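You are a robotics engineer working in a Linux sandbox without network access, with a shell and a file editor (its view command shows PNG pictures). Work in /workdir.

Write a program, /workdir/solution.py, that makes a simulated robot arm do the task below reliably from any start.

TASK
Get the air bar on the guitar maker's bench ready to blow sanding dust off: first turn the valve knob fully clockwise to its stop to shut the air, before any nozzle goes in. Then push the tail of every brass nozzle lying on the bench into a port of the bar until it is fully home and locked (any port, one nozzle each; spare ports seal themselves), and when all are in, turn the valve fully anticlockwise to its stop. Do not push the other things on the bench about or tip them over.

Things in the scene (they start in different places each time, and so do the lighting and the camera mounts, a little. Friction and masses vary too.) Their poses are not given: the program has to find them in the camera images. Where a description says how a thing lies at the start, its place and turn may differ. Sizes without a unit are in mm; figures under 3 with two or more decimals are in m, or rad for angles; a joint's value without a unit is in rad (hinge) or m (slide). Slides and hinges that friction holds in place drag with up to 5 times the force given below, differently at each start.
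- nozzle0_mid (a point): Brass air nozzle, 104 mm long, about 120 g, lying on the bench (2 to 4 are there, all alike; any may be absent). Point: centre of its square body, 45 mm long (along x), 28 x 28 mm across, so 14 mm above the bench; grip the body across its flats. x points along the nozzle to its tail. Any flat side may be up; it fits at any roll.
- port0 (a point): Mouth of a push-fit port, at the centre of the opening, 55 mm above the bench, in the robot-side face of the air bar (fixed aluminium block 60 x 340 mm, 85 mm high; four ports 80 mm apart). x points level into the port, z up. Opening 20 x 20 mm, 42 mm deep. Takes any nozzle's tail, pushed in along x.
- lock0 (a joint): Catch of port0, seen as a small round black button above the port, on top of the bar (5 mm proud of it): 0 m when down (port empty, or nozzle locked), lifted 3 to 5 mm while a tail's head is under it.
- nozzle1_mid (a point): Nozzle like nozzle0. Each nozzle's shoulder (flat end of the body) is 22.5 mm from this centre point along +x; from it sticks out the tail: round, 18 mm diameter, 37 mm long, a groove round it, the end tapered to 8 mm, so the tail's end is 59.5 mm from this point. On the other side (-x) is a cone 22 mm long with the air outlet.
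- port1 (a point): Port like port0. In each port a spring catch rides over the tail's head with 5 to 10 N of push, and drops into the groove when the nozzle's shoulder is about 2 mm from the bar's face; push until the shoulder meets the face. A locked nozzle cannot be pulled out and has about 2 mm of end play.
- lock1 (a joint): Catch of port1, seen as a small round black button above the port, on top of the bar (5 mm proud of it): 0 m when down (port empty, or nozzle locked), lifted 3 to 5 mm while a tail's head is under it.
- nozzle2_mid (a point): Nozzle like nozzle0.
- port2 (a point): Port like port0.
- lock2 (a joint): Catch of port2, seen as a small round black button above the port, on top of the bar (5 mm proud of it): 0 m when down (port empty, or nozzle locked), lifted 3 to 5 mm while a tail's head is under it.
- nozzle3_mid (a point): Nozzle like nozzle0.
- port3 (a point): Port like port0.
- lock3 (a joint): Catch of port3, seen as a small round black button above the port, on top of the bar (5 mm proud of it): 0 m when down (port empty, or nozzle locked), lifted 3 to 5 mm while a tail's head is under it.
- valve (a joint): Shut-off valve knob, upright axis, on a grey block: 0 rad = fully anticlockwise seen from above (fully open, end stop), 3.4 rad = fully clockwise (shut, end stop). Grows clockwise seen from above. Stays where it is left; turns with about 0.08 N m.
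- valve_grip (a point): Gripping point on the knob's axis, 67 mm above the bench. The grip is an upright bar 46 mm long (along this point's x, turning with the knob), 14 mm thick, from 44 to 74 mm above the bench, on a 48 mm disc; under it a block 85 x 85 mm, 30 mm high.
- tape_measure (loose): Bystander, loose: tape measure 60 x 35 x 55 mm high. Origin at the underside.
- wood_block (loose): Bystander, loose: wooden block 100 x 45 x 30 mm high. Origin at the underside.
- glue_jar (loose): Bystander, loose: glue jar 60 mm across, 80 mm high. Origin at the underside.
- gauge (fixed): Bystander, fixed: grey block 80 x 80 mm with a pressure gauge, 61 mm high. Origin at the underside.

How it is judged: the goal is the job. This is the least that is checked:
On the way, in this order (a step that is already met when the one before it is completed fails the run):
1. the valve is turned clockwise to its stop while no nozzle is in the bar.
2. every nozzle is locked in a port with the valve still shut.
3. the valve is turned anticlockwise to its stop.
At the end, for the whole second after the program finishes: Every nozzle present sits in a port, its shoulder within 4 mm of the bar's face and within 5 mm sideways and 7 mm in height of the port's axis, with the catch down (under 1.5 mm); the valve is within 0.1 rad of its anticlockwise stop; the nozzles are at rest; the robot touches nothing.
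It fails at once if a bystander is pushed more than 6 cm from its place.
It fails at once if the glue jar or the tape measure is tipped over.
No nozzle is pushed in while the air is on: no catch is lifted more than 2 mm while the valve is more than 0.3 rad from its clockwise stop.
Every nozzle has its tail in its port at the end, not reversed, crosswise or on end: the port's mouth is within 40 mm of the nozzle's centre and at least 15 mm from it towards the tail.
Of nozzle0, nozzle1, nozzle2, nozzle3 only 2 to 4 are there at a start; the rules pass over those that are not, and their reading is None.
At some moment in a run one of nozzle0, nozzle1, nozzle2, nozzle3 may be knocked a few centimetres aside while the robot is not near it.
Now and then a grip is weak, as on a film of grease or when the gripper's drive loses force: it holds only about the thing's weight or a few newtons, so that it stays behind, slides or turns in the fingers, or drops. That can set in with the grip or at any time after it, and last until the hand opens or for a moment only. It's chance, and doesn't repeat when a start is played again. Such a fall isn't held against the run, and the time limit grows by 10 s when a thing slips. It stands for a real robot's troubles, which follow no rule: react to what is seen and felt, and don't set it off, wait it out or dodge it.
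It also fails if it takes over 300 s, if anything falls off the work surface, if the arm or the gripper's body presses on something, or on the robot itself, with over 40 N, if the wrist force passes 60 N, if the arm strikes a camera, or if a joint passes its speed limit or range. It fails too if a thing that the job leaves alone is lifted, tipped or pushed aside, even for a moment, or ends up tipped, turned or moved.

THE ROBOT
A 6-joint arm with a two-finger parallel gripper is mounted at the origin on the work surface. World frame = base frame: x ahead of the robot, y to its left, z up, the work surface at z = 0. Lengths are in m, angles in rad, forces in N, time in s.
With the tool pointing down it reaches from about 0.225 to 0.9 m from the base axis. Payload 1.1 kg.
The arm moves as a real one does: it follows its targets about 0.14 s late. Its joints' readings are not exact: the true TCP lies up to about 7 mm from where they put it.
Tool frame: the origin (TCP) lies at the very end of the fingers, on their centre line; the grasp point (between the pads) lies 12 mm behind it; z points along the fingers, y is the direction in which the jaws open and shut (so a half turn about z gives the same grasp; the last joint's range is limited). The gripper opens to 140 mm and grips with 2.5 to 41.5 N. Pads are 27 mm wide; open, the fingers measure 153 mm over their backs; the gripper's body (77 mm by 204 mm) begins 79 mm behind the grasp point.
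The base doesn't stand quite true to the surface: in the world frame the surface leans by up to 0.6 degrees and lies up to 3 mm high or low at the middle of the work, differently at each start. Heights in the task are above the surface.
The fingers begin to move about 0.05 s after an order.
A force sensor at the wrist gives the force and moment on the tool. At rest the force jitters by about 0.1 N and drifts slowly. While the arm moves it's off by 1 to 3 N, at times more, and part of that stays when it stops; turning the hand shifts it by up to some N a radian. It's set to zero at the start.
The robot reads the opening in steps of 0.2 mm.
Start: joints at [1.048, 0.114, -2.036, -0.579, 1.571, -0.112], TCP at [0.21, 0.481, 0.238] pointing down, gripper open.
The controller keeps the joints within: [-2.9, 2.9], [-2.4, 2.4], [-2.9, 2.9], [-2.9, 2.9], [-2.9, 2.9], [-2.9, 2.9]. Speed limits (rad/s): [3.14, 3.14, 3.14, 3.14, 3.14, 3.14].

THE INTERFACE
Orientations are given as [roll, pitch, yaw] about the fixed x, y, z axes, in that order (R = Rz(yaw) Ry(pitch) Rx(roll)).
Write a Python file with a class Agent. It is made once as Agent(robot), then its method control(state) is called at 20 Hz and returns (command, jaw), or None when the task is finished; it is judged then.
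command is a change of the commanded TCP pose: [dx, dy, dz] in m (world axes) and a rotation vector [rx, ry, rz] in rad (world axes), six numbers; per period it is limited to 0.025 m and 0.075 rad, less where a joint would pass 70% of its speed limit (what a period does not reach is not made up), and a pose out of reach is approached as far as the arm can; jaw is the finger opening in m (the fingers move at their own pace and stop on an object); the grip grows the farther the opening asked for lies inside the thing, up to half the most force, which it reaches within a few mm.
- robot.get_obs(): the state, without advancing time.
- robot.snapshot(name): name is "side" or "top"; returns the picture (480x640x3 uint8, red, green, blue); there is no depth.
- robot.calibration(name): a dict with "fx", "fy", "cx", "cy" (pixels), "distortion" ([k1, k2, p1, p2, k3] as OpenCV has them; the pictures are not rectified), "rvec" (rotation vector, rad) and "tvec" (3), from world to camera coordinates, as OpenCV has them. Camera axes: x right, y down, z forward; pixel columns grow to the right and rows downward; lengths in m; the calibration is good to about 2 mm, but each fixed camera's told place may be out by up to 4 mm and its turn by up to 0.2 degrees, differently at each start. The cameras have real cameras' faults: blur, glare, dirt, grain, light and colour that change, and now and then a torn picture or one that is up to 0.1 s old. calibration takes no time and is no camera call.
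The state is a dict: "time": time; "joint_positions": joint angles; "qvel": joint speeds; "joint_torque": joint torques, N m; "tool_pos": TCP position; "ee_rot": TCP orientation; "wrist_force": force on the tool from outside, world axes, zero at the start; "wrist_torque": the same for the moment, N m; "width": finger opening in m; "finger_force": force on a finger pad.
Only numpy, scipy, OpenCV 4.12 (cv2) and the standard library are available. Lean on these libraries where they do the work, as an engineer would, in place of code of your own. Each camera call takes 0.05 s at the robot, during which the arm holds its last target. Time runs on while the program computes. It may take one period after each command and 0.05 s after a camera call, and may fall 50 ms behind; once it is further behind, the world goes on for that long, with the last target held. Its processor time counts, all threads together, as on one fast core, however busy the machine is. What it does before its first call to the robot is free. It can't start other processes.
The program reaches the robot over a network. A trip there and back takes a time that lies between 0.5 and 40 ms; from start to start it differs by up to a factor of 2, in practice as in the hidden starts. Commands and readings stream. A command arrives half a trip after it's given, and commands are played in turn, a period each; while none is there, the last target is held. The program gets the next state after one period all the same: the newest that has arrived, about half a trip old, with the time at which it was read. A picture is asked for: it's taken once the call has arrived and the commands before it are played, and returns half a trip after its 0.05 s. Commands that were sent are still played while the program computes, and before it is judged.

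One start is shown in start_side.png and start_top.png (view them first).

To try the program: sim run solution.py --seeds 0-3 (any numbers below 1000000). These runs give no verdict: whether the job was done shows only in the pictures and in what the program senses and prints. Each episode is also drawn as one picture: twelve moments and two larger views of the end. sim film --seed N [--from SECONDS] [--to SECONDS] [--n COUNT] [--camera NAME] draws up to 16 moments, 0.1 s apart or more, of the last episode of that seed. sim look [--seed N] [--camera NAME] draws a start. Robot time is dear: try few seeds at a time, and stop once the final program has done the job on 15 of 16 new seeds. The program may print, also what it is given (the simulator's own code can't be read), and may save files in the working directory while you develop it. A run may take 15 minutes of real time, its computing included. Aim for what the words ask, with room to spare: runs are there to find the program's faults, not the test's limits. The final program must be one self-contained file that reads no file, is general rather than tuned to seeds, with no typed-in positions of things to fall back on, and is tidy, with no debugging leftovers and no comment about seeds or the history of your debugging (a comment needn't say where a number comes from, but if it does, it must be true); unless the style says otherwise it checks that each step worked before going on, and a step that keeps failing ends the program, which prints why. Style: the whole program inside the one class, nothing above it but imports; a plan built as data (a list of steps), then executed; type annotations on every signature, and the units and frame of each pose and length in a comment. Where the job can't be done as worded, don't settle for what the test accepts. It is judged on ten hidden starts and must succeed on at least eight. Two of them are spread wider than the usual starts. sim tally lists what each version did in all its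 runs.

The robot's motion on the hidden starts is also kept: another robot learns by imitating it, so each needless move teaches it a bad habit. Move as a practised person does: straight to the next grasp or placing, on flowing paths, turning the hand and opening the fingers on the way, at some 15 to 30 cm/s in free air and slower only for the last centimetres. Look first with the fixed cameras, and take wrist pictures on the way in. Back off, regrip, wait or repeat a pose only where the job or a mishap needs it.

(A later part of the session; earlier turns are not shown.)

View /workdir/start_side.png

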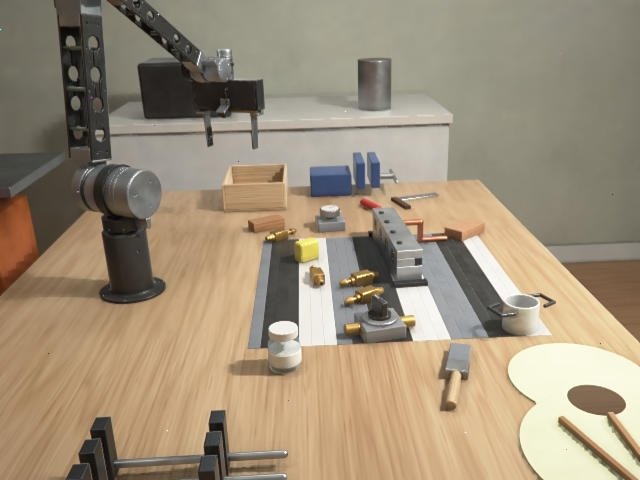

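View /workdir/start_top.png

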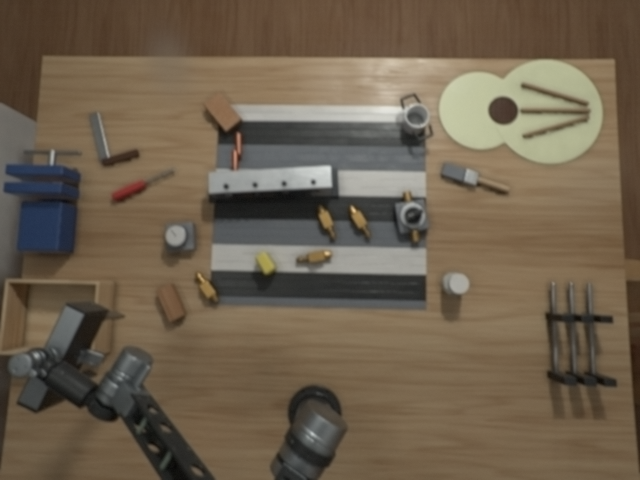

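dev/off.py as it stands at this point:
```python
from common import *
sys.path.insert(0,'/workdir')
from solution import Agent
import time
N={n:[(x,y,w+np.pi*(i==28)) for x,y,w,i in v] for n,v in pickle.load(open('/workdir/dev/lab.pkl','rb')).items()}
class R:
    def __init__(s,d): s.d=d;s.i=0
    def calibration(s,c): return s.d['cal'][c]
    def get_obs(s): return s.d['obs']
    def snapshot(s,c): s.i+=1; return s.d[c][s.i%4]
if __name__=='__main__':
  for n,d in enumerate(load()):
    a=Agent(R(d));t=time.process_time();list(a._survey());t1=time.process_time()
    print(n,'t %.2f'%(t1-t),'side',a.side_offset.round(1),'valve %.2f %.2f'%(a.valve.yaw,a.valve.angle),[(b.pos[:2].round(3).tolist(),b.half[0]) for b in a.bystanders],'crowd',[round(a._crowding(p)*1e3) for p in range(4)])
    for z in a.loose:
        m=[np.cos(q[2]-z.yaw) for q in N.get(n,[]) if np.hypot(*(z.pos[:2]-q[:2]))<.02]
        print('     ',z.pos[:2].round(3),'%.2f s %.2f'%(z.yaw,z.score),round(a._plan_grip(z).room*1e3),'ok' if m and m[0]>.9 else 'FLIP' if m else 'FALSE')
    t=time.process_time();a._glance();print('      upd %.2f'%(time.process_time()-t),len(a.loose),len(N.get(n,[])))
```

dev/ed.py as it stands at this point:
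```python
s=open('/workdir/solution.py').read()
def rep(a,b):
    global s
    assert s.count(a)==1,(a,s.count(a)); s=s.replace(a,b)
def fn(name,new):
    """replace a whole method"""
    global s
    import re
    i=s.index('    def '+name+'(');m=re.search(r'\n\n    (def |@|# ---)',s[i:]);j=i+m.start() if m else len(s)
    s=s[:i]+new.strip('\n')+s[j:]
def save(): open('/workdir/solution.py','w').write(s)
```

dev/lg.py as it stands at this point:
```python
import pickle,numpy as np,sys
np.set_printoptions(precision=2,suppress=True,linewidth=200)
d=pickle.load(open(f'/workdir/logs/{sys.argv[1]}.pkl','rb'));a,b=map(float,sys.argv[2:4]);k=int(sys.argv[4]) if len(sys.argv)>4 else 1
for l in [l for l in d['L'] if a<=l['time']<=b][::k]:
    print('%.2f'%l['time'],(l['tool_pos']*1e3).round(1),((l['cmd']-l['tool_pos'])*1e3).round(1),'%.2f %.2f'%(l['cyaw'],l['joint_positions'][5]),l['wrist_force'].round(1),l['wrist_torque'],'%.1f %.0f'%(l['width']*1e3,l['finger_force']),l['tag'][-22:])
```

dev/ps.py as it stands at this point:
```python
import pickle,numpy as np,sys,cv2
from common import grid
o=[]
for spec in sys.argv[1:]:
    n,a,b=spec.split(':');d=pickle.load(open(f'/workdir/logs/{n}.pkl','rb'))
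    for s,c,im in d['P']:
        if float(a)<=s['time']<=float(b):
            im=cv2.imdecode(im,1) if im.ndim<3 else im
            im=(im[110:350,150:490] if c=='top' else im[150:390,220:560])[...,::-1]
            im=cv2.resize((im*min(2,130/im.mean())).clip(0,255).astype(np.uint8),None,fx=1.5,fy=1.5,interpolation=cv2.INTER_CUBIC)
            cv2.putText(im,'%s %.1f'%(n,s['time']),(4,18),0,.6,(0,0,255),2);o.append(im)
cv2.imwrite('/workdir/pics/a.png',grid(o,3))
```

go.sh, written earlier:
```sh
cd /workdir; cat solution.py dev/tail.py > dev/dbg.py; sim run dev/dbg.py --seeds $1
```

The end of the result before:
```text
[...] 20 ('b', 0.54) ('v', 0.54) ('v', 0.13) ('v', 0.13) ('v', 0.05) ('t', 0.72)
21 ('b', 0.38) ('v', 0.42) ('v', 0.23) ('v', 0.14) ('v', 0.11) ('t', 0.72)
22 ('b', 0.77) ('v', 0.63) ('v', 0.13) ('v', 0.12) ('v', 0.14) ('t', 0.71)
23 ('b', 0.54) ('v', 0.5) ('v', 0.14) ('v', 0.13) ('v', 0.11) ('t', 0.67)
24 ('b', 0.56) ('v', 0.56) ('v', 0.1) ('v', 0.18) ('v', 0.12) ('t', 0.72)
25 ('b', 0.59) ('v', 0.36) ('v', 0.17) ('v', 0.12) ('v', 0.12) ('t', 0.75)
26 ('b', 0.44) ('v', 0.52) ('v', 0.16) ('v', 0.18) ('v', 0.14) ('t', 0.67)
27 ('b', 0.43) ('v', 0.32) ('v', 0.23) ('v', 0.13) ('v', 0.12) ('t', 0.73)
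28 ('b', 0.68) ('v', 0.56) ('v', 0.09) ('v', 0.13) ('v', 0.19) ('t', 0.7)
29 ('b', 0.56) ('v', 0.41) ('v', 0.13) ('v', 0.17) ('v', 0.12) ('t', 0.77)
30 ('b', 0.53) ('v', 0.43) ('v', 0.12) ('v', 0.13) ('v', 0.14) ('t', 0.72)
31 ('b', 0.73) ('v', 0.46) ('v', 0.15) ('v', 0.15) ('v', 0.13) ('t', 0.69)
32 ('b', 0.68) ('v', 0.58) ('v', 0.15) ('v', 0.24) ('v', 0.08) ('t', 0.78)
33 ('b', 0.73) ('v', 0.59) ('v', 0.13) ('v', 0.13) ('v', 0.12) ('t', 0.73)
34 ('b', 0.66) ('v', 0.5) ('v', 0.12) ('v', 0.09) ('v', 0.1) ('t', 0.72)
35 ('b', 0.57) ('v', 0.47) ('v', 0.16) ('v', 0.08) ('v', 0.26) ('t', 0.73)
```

```bash
cd /workdir/dev; cat > t15.py <<'E'
from off import *
T=[];F=[]
for n,d in enumerate(load()):
    a=Agent(R(d));list(a._survey());views={'top':a._picture('top',3),'side':a._picture('side')}
    radius = np.hypot(*np.mgrid[-12:13, -12:13]) * a.CELL
    ring = cv2.GaussianBlur(np.float32((radius > 0.024) - 0.3 * (radius > 0.036)), (0, 0), 1.0)
    lk = np.pad(cv2.matchTemplate(a._plan_view(views["top"][..., 1].copy(), 0.04), ring, cv2.TM_CCOEFF_NORMED), 12)
    for s,c in a._maxima(lk,6,15):
        pos=a._cell_pos(c);sc,off,y=a._match('top',views['top'],'valve',pos,np.linspace(-np.pi/2,np.pi/2,19),4)
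        p=a._displace(pos+[0,0,.035],off)*[1,1,0]
        s2=a._match('side',views['side'],'valve',p,[y],6)[0];s3=a._match('side',views['side'],'knob',p,np.arange(6)*np.pi/6,6)[0]
        (T if np.linalg.norm(p-a.valve.pos)<.02 else F).append([s,sc,s2,s3,sc+s2,sc+s3,sc+s2+s3])
print(len(T),np.min(T,0).round(2),np.median(T,0).round(2),np.max(F,0).round(2),sep='\n')
E
OMP_NUM_THREADS=1 python3 t15.py
```

```text
36
[0.71 0.28 0.31 0.46 0.76 0.86 1.36]
[0.79 0.49 0.49 0.64 0.99 1.08 1.64]
[0.77 0.28 0.28 0.4  0.55 0.62 0.9 ]
```

```bash
cd /workdir/dev; cat > e7.py <<'E'
from ed import *
import ed
i=ed.s.index("        yaws = np.linspace(-np.pi / 2, np.pi / 2, 19)");j=ed.s.index("        yaws = np.linspace(0, 2 * np.pi, 36")
ed.s=ed.s[:i]+'''        fits = []
        for _, cell in self._maxima(likeness, 4, 15):
            pos = self._cell_pos(cell)
            score, offset, yaw = self._match("top", views["top"], "valve", pos, np.arange(-9, 10) * np.pi / 18, 4)
            pos = self._displace(pos + [0, 0, 0.035], offset) * [1, 1, 0]
            score += self._match("side", views["side"], "valve", pos, [yaw], 6)[0]
            score += self._match("side", views["side"], "knob", pos, np.arange(4) * np.pi / 4, 6)[0]
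            fits.append((score, pos, yaw))
        score, pos, yaw = fits[int(np.argmax([fit[0] for fit in fits]))]
        if score < 0.9:
            raise RuntimeError("the valve is not to be seen")
'''+ed.s[j:]
save()
E
python3 e7.py; bash go.sh 9,12,14,17 | cut -c1-260 | head -150
```

```text
seed 9: ran (46.08 s, 0.62 s of it while the program computed)
  peaks (forces smoothed over 0.04 s; joint_speed as a share of its limit): {'wrist_N': 25.67, 'joint_speed': 0.46}
  printed:
    0.1 bar [0.647 0.015 0.   ] 0.09 valve [0.547 0.394 0.   ] 0.68 2.26 [([0.462, 0.16], 3.53, 0.69), ([0.466, -0.183], 4.41, 0.68), ([0.469, -0.301], 4.14, 0.62)]
    5.4 twist True angle 3.46 swing -0.0016 stretch -1.7
    9.5 picked [0.462 0.16 ] skew 0.10 z 6.9 open 57
       held [0.25 0.32 0.44 0.51 0.41 0.3  0.19 0.31] 12.7 hand False 0.00 4.7 lead 3.0 tilt 0.0
    14.9 push [-2.8 -3.3 -1.4] trim [0. 0. 0.] F [-20.7  -3.3  12. ]
    18.6 picked [ 0.466 -0.183] skew 0.00 z 6.8 open 54
       held [0.23 0.27 0.43 0.52 0.39 0.26 0.2  0.32] 21.3 hand False 0.00 5.5 lead 3.0 tilt 0.0
    23.4 push [-2.7 -1.3 -1.6] trim [-1.4 -2.6 -0.7] F [-22.7  -1.4  13.6]
    27.1 picked [ 0.469 -0.301] skew 0.00 z 6.8 open 54
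       held [0.38 0.43 0.43 0.49 0.35 0.22 0.16 0.28] 30.1 hand False 0.00 4.0 lead 3.0 tilt 0.0
    32.3 push [-0.2 -0.8 -1.2] trim [-2.7 -3.7 -1.5] F [-21.8  -0.1  12. ]
       plugged 0.70 gap 3.1 lat -0.7;   plugged 0.70 gap 2.3 lat -1.1;   plugged 0.69 gap 2.3 lat -0.3;38.9 twist False angle 0.39 swing -0.0016 stretch -1.7
    43.5 twist True angle -0.03 swing -0.0016 stretch -1.7
    Done: 3 nozzles are locked in and the air is on.
    log 13
seed 12: ran (76.04 s, 1.08 s of it while the program computed)
  peaks (forces smoothed over 0.04 s; joint_speed as a share of its limit): {'wrist_N': 25.12, 'joint_speed': 0.58}
  printed:
    0.1 bar [ 0.652 -0.059  0.   ] -0.1 valve [ 0.423 -0.442  0.   ] -0.40 1.35 [([0.539, 0.024], 5.32, 0.74), ([0.514, 0.173], 0.79, 0.74), ([0.558, -0.157], 4.11, 0.76), ([0.469, -0.022], 2.29, 0.67)]
    8.1 twist True angle 3.41 swing -0.0068 stretch 1.3
    11.4 picked [ 0.558 -0.157] skew 0.00 z 6.7 open 54
       held [0.16 0.28 0.43 0.57 0.45 0.33 0.28 0.37] 14.2 hand False 0.00 1.3 lead 3.0 tilt 0.0
    16.6 push [-0.9 -1.6 -0.5] trim [0. 0. 0.] F [-21.    3.1   8.7]
    16.9 refind [([0.514, 0.173], 0.79, 0.74), ([0.541, 0.024], 5.43, 0.74), ([0.532, -0.012], 2.27, 0.71)]
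    20.3 picked [0.514 0.173] skew 0.00 z 6.5 open 54
       held [0.17 0.3  0.51 0.68 0.54 0.3  0.18 0.5 ] 22.3 hand False 0.00 -1.3 lead 3.0 tilt 0.0
    24.8 push [-0.1  0.1  0.9] trim [-0.4 -1.3 -0.2] F [-22.9   0.4  12.2]
    25.0 pull clear [ 0.532 -0.012  0.014]
    29.4 to [ 0.498 -0.032  0.014]
    32.4 picked [ 0.498 -0.032] skew 0.00 z 6.5 open 54
       held [0.16 0.18 0.31 0.42 0.35 0.25 0.28 0.38] 35.3 hand False 0.00 -0.4 lead 3.0 tilt 0.0
    37.7 push [-0.5  0.2  0.4] trim [-0.5 -1.2  0.2] F [-21.4   1.9   9.8]
    39.0 moved 0.020
    40.4 picked [0.541 0.024] skew 0.00 z 6.5 open 54
       held [0.38 0.47 0.43 0.44 0.3  0.25 0.23 0.26] 42.2 hand False -0.27 3.5 lead 3.0 tilt 0.0
       held [0.38 0.47 0.43 0.44 0.31 0.25 0.24 0.27] 42.2 hand False -0.27 3.5 lead 3.0 tilt 0.0
    44.4 s, plug in nozzle 4: the nozzle sits askew in the fingers
       plugged 0.71 gap 2.0 lat -0.6;   plugged 0.70 gap 2.8 lat 0.1;   plugged 0.70 gap 3.3 lat -0.2;46.3 refind [([0.542, 0.025], 5.45, 0.75)]
    49.2 picked [0.542 0.025] skew 0.00 z 6.5 open 54
       held [0.38 0.46 0.43 0.44 0.32 0.25 0.24 0.27] 51.0 hand False -0.27 3.2 lead 3.0 tilt 0.0
       held [0.39 0.47 0.44 0.44 0.31 0.25 0.24 0.28] 51.0 hand False -0.27 3.6 lead 3.0 tilt 0.0
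    53.1 s, plug in nozzle 4: the nozzle sits askew in the fingers
       plugged 0.71 gap 2.0 lat -0.6;   plugged 0.69 gap 2.8 lat 0.1;   plugged 0.70 gap 3.4 lat -0.2;55.1 refind [([0.543, 0.027], 5.48, 0.76)]
    58.0 picked [0.543 0.027] skew 0.00 z 6.5 open 54
       held [0.38 0.46 0.45 0.45 0.32 0.24 0.23 0.28] 59.7 hand False 0.00 3.6 lead 3.0 tilt 0.0
    62.1 push [ 4.3  0.2 -0.3] trim [-0.7 -1.1  0.4] F [-21.9   1.   12.7]
       plugged 0.70 gap 1.7 lat -0.8;   plugged 0.70 gap 2.5 lat 0.2;   plugged 0.70 gap 2.3 lat 0.4;   plugged 0.71 gap 1.8 lat 0.2;68.3 twist False angle 0.80 swing -0.0068 stretch 1.3
    73.2 twist True angle -0.03 swing -0.0068 stretch 1.3
    Done: 4 nozzles are locked in and the air is on.
    log 15
seed 14: ran (53.96 s, 0.75 s of it while the program computed)
  peaks (forces smoothed over 0.04 s; joint_speed as a share of its limit): {'wrist_N': 31.32, 'joint_speed': 0.46}
  printed:
    0.1 bar [0.649 0.005 0.   ] 0.12 valve [0.428 0.393 0.   ] 0.34 1.91 [([0.554, -0.118], 5.27, 0.75), ([0.49, 0.144], 3.42, 0.71), ([0.438, -0.025], 4.63, 0.7), ([0.352, -0.274], 2.91, 0.69)]
    5.2 twist True angle 3.43 swing -0.0106 stretch 1.0
    9.2 swivel 0.09 width 29.7
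    9.8 swivel -0.09 width 55.8
    10.5 picked [0.49  0.144] skew 0.16 z 6.7 open 58
       held [0.22 0.28 0.37 0.48 0.4  0.24 0.14 0.31] 13.7 hand False 0.00 -2.7 lead 3.0 tilt 0.0
    16.4 push [ 0.1 -1.2  0.7] trim [0. 0. 0.] F [-17.1  -3.1   5.3]
    19.4 picked [ 0.554 -0.118] skew 0.00 z 7.1 open 54
       held [0.17 0.22 0.38 0.48 0.36 0.22 0.15 0.34] 21.5 hand False 0.00 -1.5 lead 3.0 tilt 0.0
    23.9 push [-1.4 -0.3 -1.3] trim [ 0.1 -1.   0.3] F [-22.5  -1.3  11.9]
    27.3 picked [ 0.438 -0.025] skew 0.00 z 7.2 open 54
       held [0.23 0.29 0.32 0.38 0.26 0.19 0.18 0.24] 29.8 hand False 0.00 -1.5 lead 3.0 tilt 0.2
    32.4 push [-0.2 -0.4  0.6] trim [-0.6 -1.3 -0.3] F [-24.9  -2.   13.2]
    37.1 picked [ 0.352 -0.274] skew 0.00 z 7.1 open 54
       held [0.31 0.33 0.33 0.47 0.37 0.25 0.2  0.37] 40.9 hand False 0.00 -5.1 lead 3.0 tilt 0.0
    43.9 push [2.  0.1 1.2] trim [-0.7 -1.5 -0. ] F [-20.1  -1.9   5.3]
       plugged 0.69 gap 3.6 lat -0.1;   plugged 0.69 gap 3.4 lat -1.1;   plugged 0.71 gap 3.7 lat -0.8;   plugged 0.68 gap 2.7 lat -0.9;51.3 twist False angle -0.03 swing -0.0106 stretch 1.0
    Done: 4 nozzles are locked in and the air is on.
    log 14
seed 17: ran (41.91 s, 0.68 s of it while the program computed)
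  peaks (forces smoothed over 0.04 s; joint_speed as a share of its limit): {'wrist_N': 40.12, 'joint_speed': 0.5}
  printed:
    0.1 bar [ 0.586 -0.039  0.   ] -0.04 valve [0.516 0.296 0.   ] -0.05 2.05 [([0.497, 0.099], 4.56, 0.74), ([0.366, 0.25], 0.55, 0.7), ([0.456, -0.049], 1.95, 0.72)]
    5.4 twist True angle 3.43 swing -0.0167 stretch 0.6
    8.4 picked [0.497 0.099] skew 0.00 z 7.5 open 54
       held [0.28 0.35 0.49 0.62 0.46 0.27 0.14 0.41] 10.9 hand False 0.00 -5.9 lead 3.0 tilt 0.0
    13.6 push [ 0.8  0.9 -1.3] trim [0. 0. 0.] F [-17.4   0.8   5.5]
    17.0 picked [ 0.456 -0.049] skew 0.00 z 7.5 open 54
       held [0.4  0.42 0.45 0.51 0.34 0.2  0.14 0.37] 19.7 hand False 0.00 -8.5 lead 3.0 tilt 0.0
    22.5 push [1.1 0.8 0. ] trim [ 0.4  0.7 -0.6] F [-20.7   1.7  12.9]
    22.7 s: the shoulder was not felt to meet the face; gripping anew
    24.7 push [-17.9   1.2   3. ] trim [ 0.4  0.7 -0.6] F [-17.1   1.    4.4]
    28.1 picked [0.366 0.25 ] skew 0.00 z 7.5 open 54
       held [0.18 0.23 0.35 0.41 0.28 0.25 0.23 0.21] 30.4 hand False 0.00 -3.6 lead 3.0 tilt 0.0
    32.8 push [-1.9  0.8 -1.1] trim [ 0.4  0.7 -0.6] F [-21.8  -0.3  14.1]
       plugged 0.73 gap 1.2 lat -1.0;   plugged 0.73 gap 2.4 lat -1.6;   plugged 0.71 gap 2.6 lat -0.4;39.2 twist True angle -0.04 swing -0.0167 stretch 0.6
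    Done: 3 nozzles are locked in and the air is on.
    log 12
seed 9 drawn, picture: /workdir/pics/film_54_9.png
seed 12 drawn, picture: /workdir/pics/film_54_12.png
seed 14 drawn, picture: /workdir/pics/film_54_14.png
seed 17 drawn, picture: /workdir/pics/film_54_17.png
4 run
```

```bash
cd /workdir/dev; python3 lg.py 12 2.5 5.6 2; cat > pk.py <<'E'
import pickle,numpy as np,sys
for n in sys.argv[1:]:
    L=pickle.load(open(f'/workdir/logs/{n}.pkl','rb'))['L'];o={}
    for l in L:
        k=l['tag'].split('/');k=[x for x in k if x in('_twist','_push','_travel','_grip','_let_go','_swivel','_glide')][:1]
        k=k[0] if k else 'other';f=np.linalg.norm(l['wrist_force'])
        if f>o.get(k,(0,))[0]:o[k]=(round(float(f),1),round(l['time'],1))
    print(n,o,'q6 %.2f'%max(abs(l['joint_positions'][5]) for l in L))
E
python3 pk.py 12 13 14 15; python3 ps.py 15:42.1:42.3 14:29.7:29.9 12:19.6:19.8
```

View /workdir/pics/film_54_12.png

```text
2.54 [514.1 297.4  87.2] [  1.8  -1.  -17.3] 1.05 -0.62 [ 1.5 -0.5  1.4] [-0.03 -0.03  0.01] 44.9 0 ve/_reach_knob/_travel
2.64 [516.  297.3  78.4] [ -0.2  -0.9 -14.5] 1.05 -0.62 [-0.9  0.2  0.3] [ 0.   -0.02  0.01] 44.9 0 ve/_reach_knob/_travel
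2.74 [516.4 297.5  71.2] [ -0.6  -1.1 -12. ] 1.05 -0.62 [-0.3  0.2  0.6] [ 0.02 -0.    0.01] 44.9 0 ve/_reach_knob/_travel
2.84 [516.3 297.4  65.1] [-0.4 -1.  -9.4] 1.05 -0.62 [ 0.1 -1.   0.3] [-0.01  0.02  0.  ] 44.9 0 ve/_reach_knob/_travel
2.94 [516.2 297.4  60.4] [-0.4 -1.  -6.4] 1.05 -0.62 [ 0.3 -0.2 -0.1] [-0.01 -0.01 -0.  ] 44.9 0 ve/_reach_knob/_travel
3.04 [516.1 297.3  57.2] [-0.3 -1.  -3.2] 1.05 -0.62 [ 0.4  0.1 -0.1] [-0.01 -0.02  0.01] 44.9 0 ach_knob/_travel/_wait
3.14 [516.1 297.3  55.6] [-0.3 -0.9 -1.6] 1.05 -0.62 [-0.   0.2 -0.2] [-0.02 -0.    0.  ] 44.9 0 _twist/_twist/_set_jaw
3.24 [516.3 297.2  55.4] [-0.4 -0.8 -1.4] 1.05 -0.62 [ 0.1 -0.   0.1] [-0.   -0.    0.01] 41.4 0 _twist/_twist/_set_jaw
3.34 [521.9 293.   56.5] [-6.1  3.4 -2.5] 1.05 -0.62 [ 34.4  -5.6 -24.6] [-1.   -6.65 -0.13] 23.4 15 _twist/_twist/_set_jaw
3.44 [524.6 292.2  56.8] [-8.1  4.1 -3.4] 1.03 -0.62 [ 25.9  -2.6 -15.1] [-0.65 -4.85 -0.21] 14.7 20 rn_valve/_twist/_twist
3.54 [524.6 292.2  56.8] [-6.9  3.8 -4.6] 0.97 -0.62 [ 26.4  -2.3 -16.2] [-0.58 -4.94 -0.19] 14.7 20 rn_valve/_twist/_twist
3.64 [524.9 292.4  56.7] [-6.   3.4 -5.4] 0.86 -0.60 [20.5 -3.  -6.9] [-0.87 -3.69 -0.16] 14.1 21 rn_valve/_twist/_twist
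3.74 [525.3 292.5  56.6] [-5.3  2.6 -5. ] 0.72 -0.53 [10.9 -8.6  5.5] [-1.99 -1.85  0.49] 14.1 21 rn_valve/_twist/_twist
3.84 [525.9 292.1  56.5] [-4.9  1.7 -4. ] 0.58 -0.42 [  7.8 -10.9  10. ] [-2.34 -0.95  0.47] 14.1 21 rn_valve/_twist/_twist
3.94 [526.4 291.6  56.6] [-4.5  1.3 -3.2] 0.44 -0.29 [ 9.2 -8.5  7.2] [-1.89 -1.03  0.48] 14.1 21 rn_valve/_twist/_twist
4.04 [526.8 291.   56.6] [-4.1  1.  -2.7] 0.30 -0.16 [ 8.1 -7.7  4.3] [-1.57 -1.11  0.48] 14.1 21 rn_valve/_twist/_twist
4.14 [527.1 290.3  56.6] [-3.6  0.9 -2.5] 0.16 -0.02 [ 8.7 -6.7  2.4] [-1.29 -1.22  0.48] 14.1 21 rn_valve/_twist/_twist
4.24 [527.4 289.6  56.6] [-3.1  0.9 -2.1] 0.04 0.12 [ 6.7 -5.9  4.2] [-1.23 -0.95  0.46] 14.1 21 rn_valve/_twist/_twist
4.34 [527.6 288.9  56.6] [-2.8  0.9 -1.6] -0.05 0.25 [ 5.6 -6.4  3.9] [-1.24 -0.63  0.44] 14.1 21 rn_valve/_twist/_twist
4.44 [527.7 288.3  56.6] [-2.3  0.9 -1.2] -0.11 0.36 [ 5.2 -6.2  4. ] [-1.14 -0.53  0.45] 14.1 21 rn_valve/_twist/_twist
4.54 [527.7 287.8  56.6] [-1.9  0.7 -0.9] -0.17 0.45 [ 4.7 -6.3  2.9] [-0.96 -0.46  0.45] 14.1 21 rn_valve/_twist/_twist
4.64 [527.7 287.4  56.6] [-1.4  0.5 -0.8] -0.21 0.51 [ 4.6 -4.8  1.1] [-0.71 -0.5   0.43] 14.1 21 rn_valve/_twist/_twist
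4.74 [527.6 287.1  56.6] [-0.9  0.4 -0.7] -0.26 0.57 [ 3.9 -3.3  1. ] [-0.56 -0.33  0.45] 14.1 21 rn_valve/_twist/_twist
4.84 [527.6 286.8  56.6] [-0.7  0.3 -0.5] -0.30 0.61 [ 2.6 -4.5  2.5] [-0.56 -0.08  0.43] 14.1 21 rn_valve/_twist/_twist
4.94 [527.6 286.6  56.6] [-0.5  0.1 -0.1] -0.35 0.66 [ 1.7 -3.6  2.9] [-0.53  0.11  0.44] 14.1 21 rn_valve/_twist/_twist
5.04 [527.5 286.4  56.6] [-0.3  0.  -0. ] -0.39 0.70 [ 2.1 -3.6  1.3] [-0.38  0.05  0.43] 14.1 21 rn_valve/_twist/_twist
5.14 [527.4 286.2  56.6] [-0.2 -0.1  0. ] -0.44 0.75 [ 1.4 -2.8  0.2] [-0.27 -0.03  0.73] 14.3 21 rn_valve/_twist/_twist
5.24 [527.2 286.2  56.5] [ 0.  -0.3  0.1] -0.44 0.79 [ 0.4 -2.   0.6] [-0.23  0.09  0.83] 15.2 22 rn_valve/_twist/_twist
5.34 [527.1 286.3  56.5] [ 0.2 -0.5  0.1] -0.44 0.82 [ 0.3 -1.3 -0. ] [-0.15  0.13  0.88] 15.8 23 rn_valve/_twist/_twist
5.44 [527.  286.3  56.5] [ 0.3 -0.5  0.1] -0.44 0.83 [ 1.3 -0.6 -2.3] [-0.02 -0.13  0.88] 16.2 23 e/_turn_valve/_set_jaw
5.54 [527.2 286.4  57. ] [ 0.1 -0.6 -0.4] -0.44 0.84 [ 0.6 -0.2  0.3] [-0.02 -0.01  0.01] 28.1 0 e/_turn_valve/_set_jaw
12 {'_travel': (3.9, 1.9), '_twist': (42.7, 3.3), 'other': (3.6, 39.2), '_grip': (1.4, 8.3), '_push': (26.1, 23.9), '_let_go': (26.9, 32.9), '_glide': (1.9, 39.8)} q6 2.80
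13 {'_travel': (4.6, 11.7), '_twist': (17.5, 3.9), 'other': (5.0, 43.5), '_grip': (2.4, 18.5), '_push': (24.6, 23.3), '_let_go': (26.7, 23.4), '_glide': (2.9, 44.2)} q6 2.86
14 {'_travel': (3.8, 19.7), '_twist': (40.8, 3.1), 'other': (3.2, 5.2), '_grip': (2.0, 9.5), '_push': (26.3, 32.4), '_let_go': (28.0, 32.5), '_glide': (1.9, 52.0)} q6 2.86
15 {'_travel': (4.4, 32.8), '_twist': (19.5, 6.1), 'other': (5.6, 73.3), '_grip': (6.7, 11.2), '_push': (25.0, 24.7), '_let_go': (25.9, 24.8), '_glide': (3.1, 45.4)} q6 2.86
```

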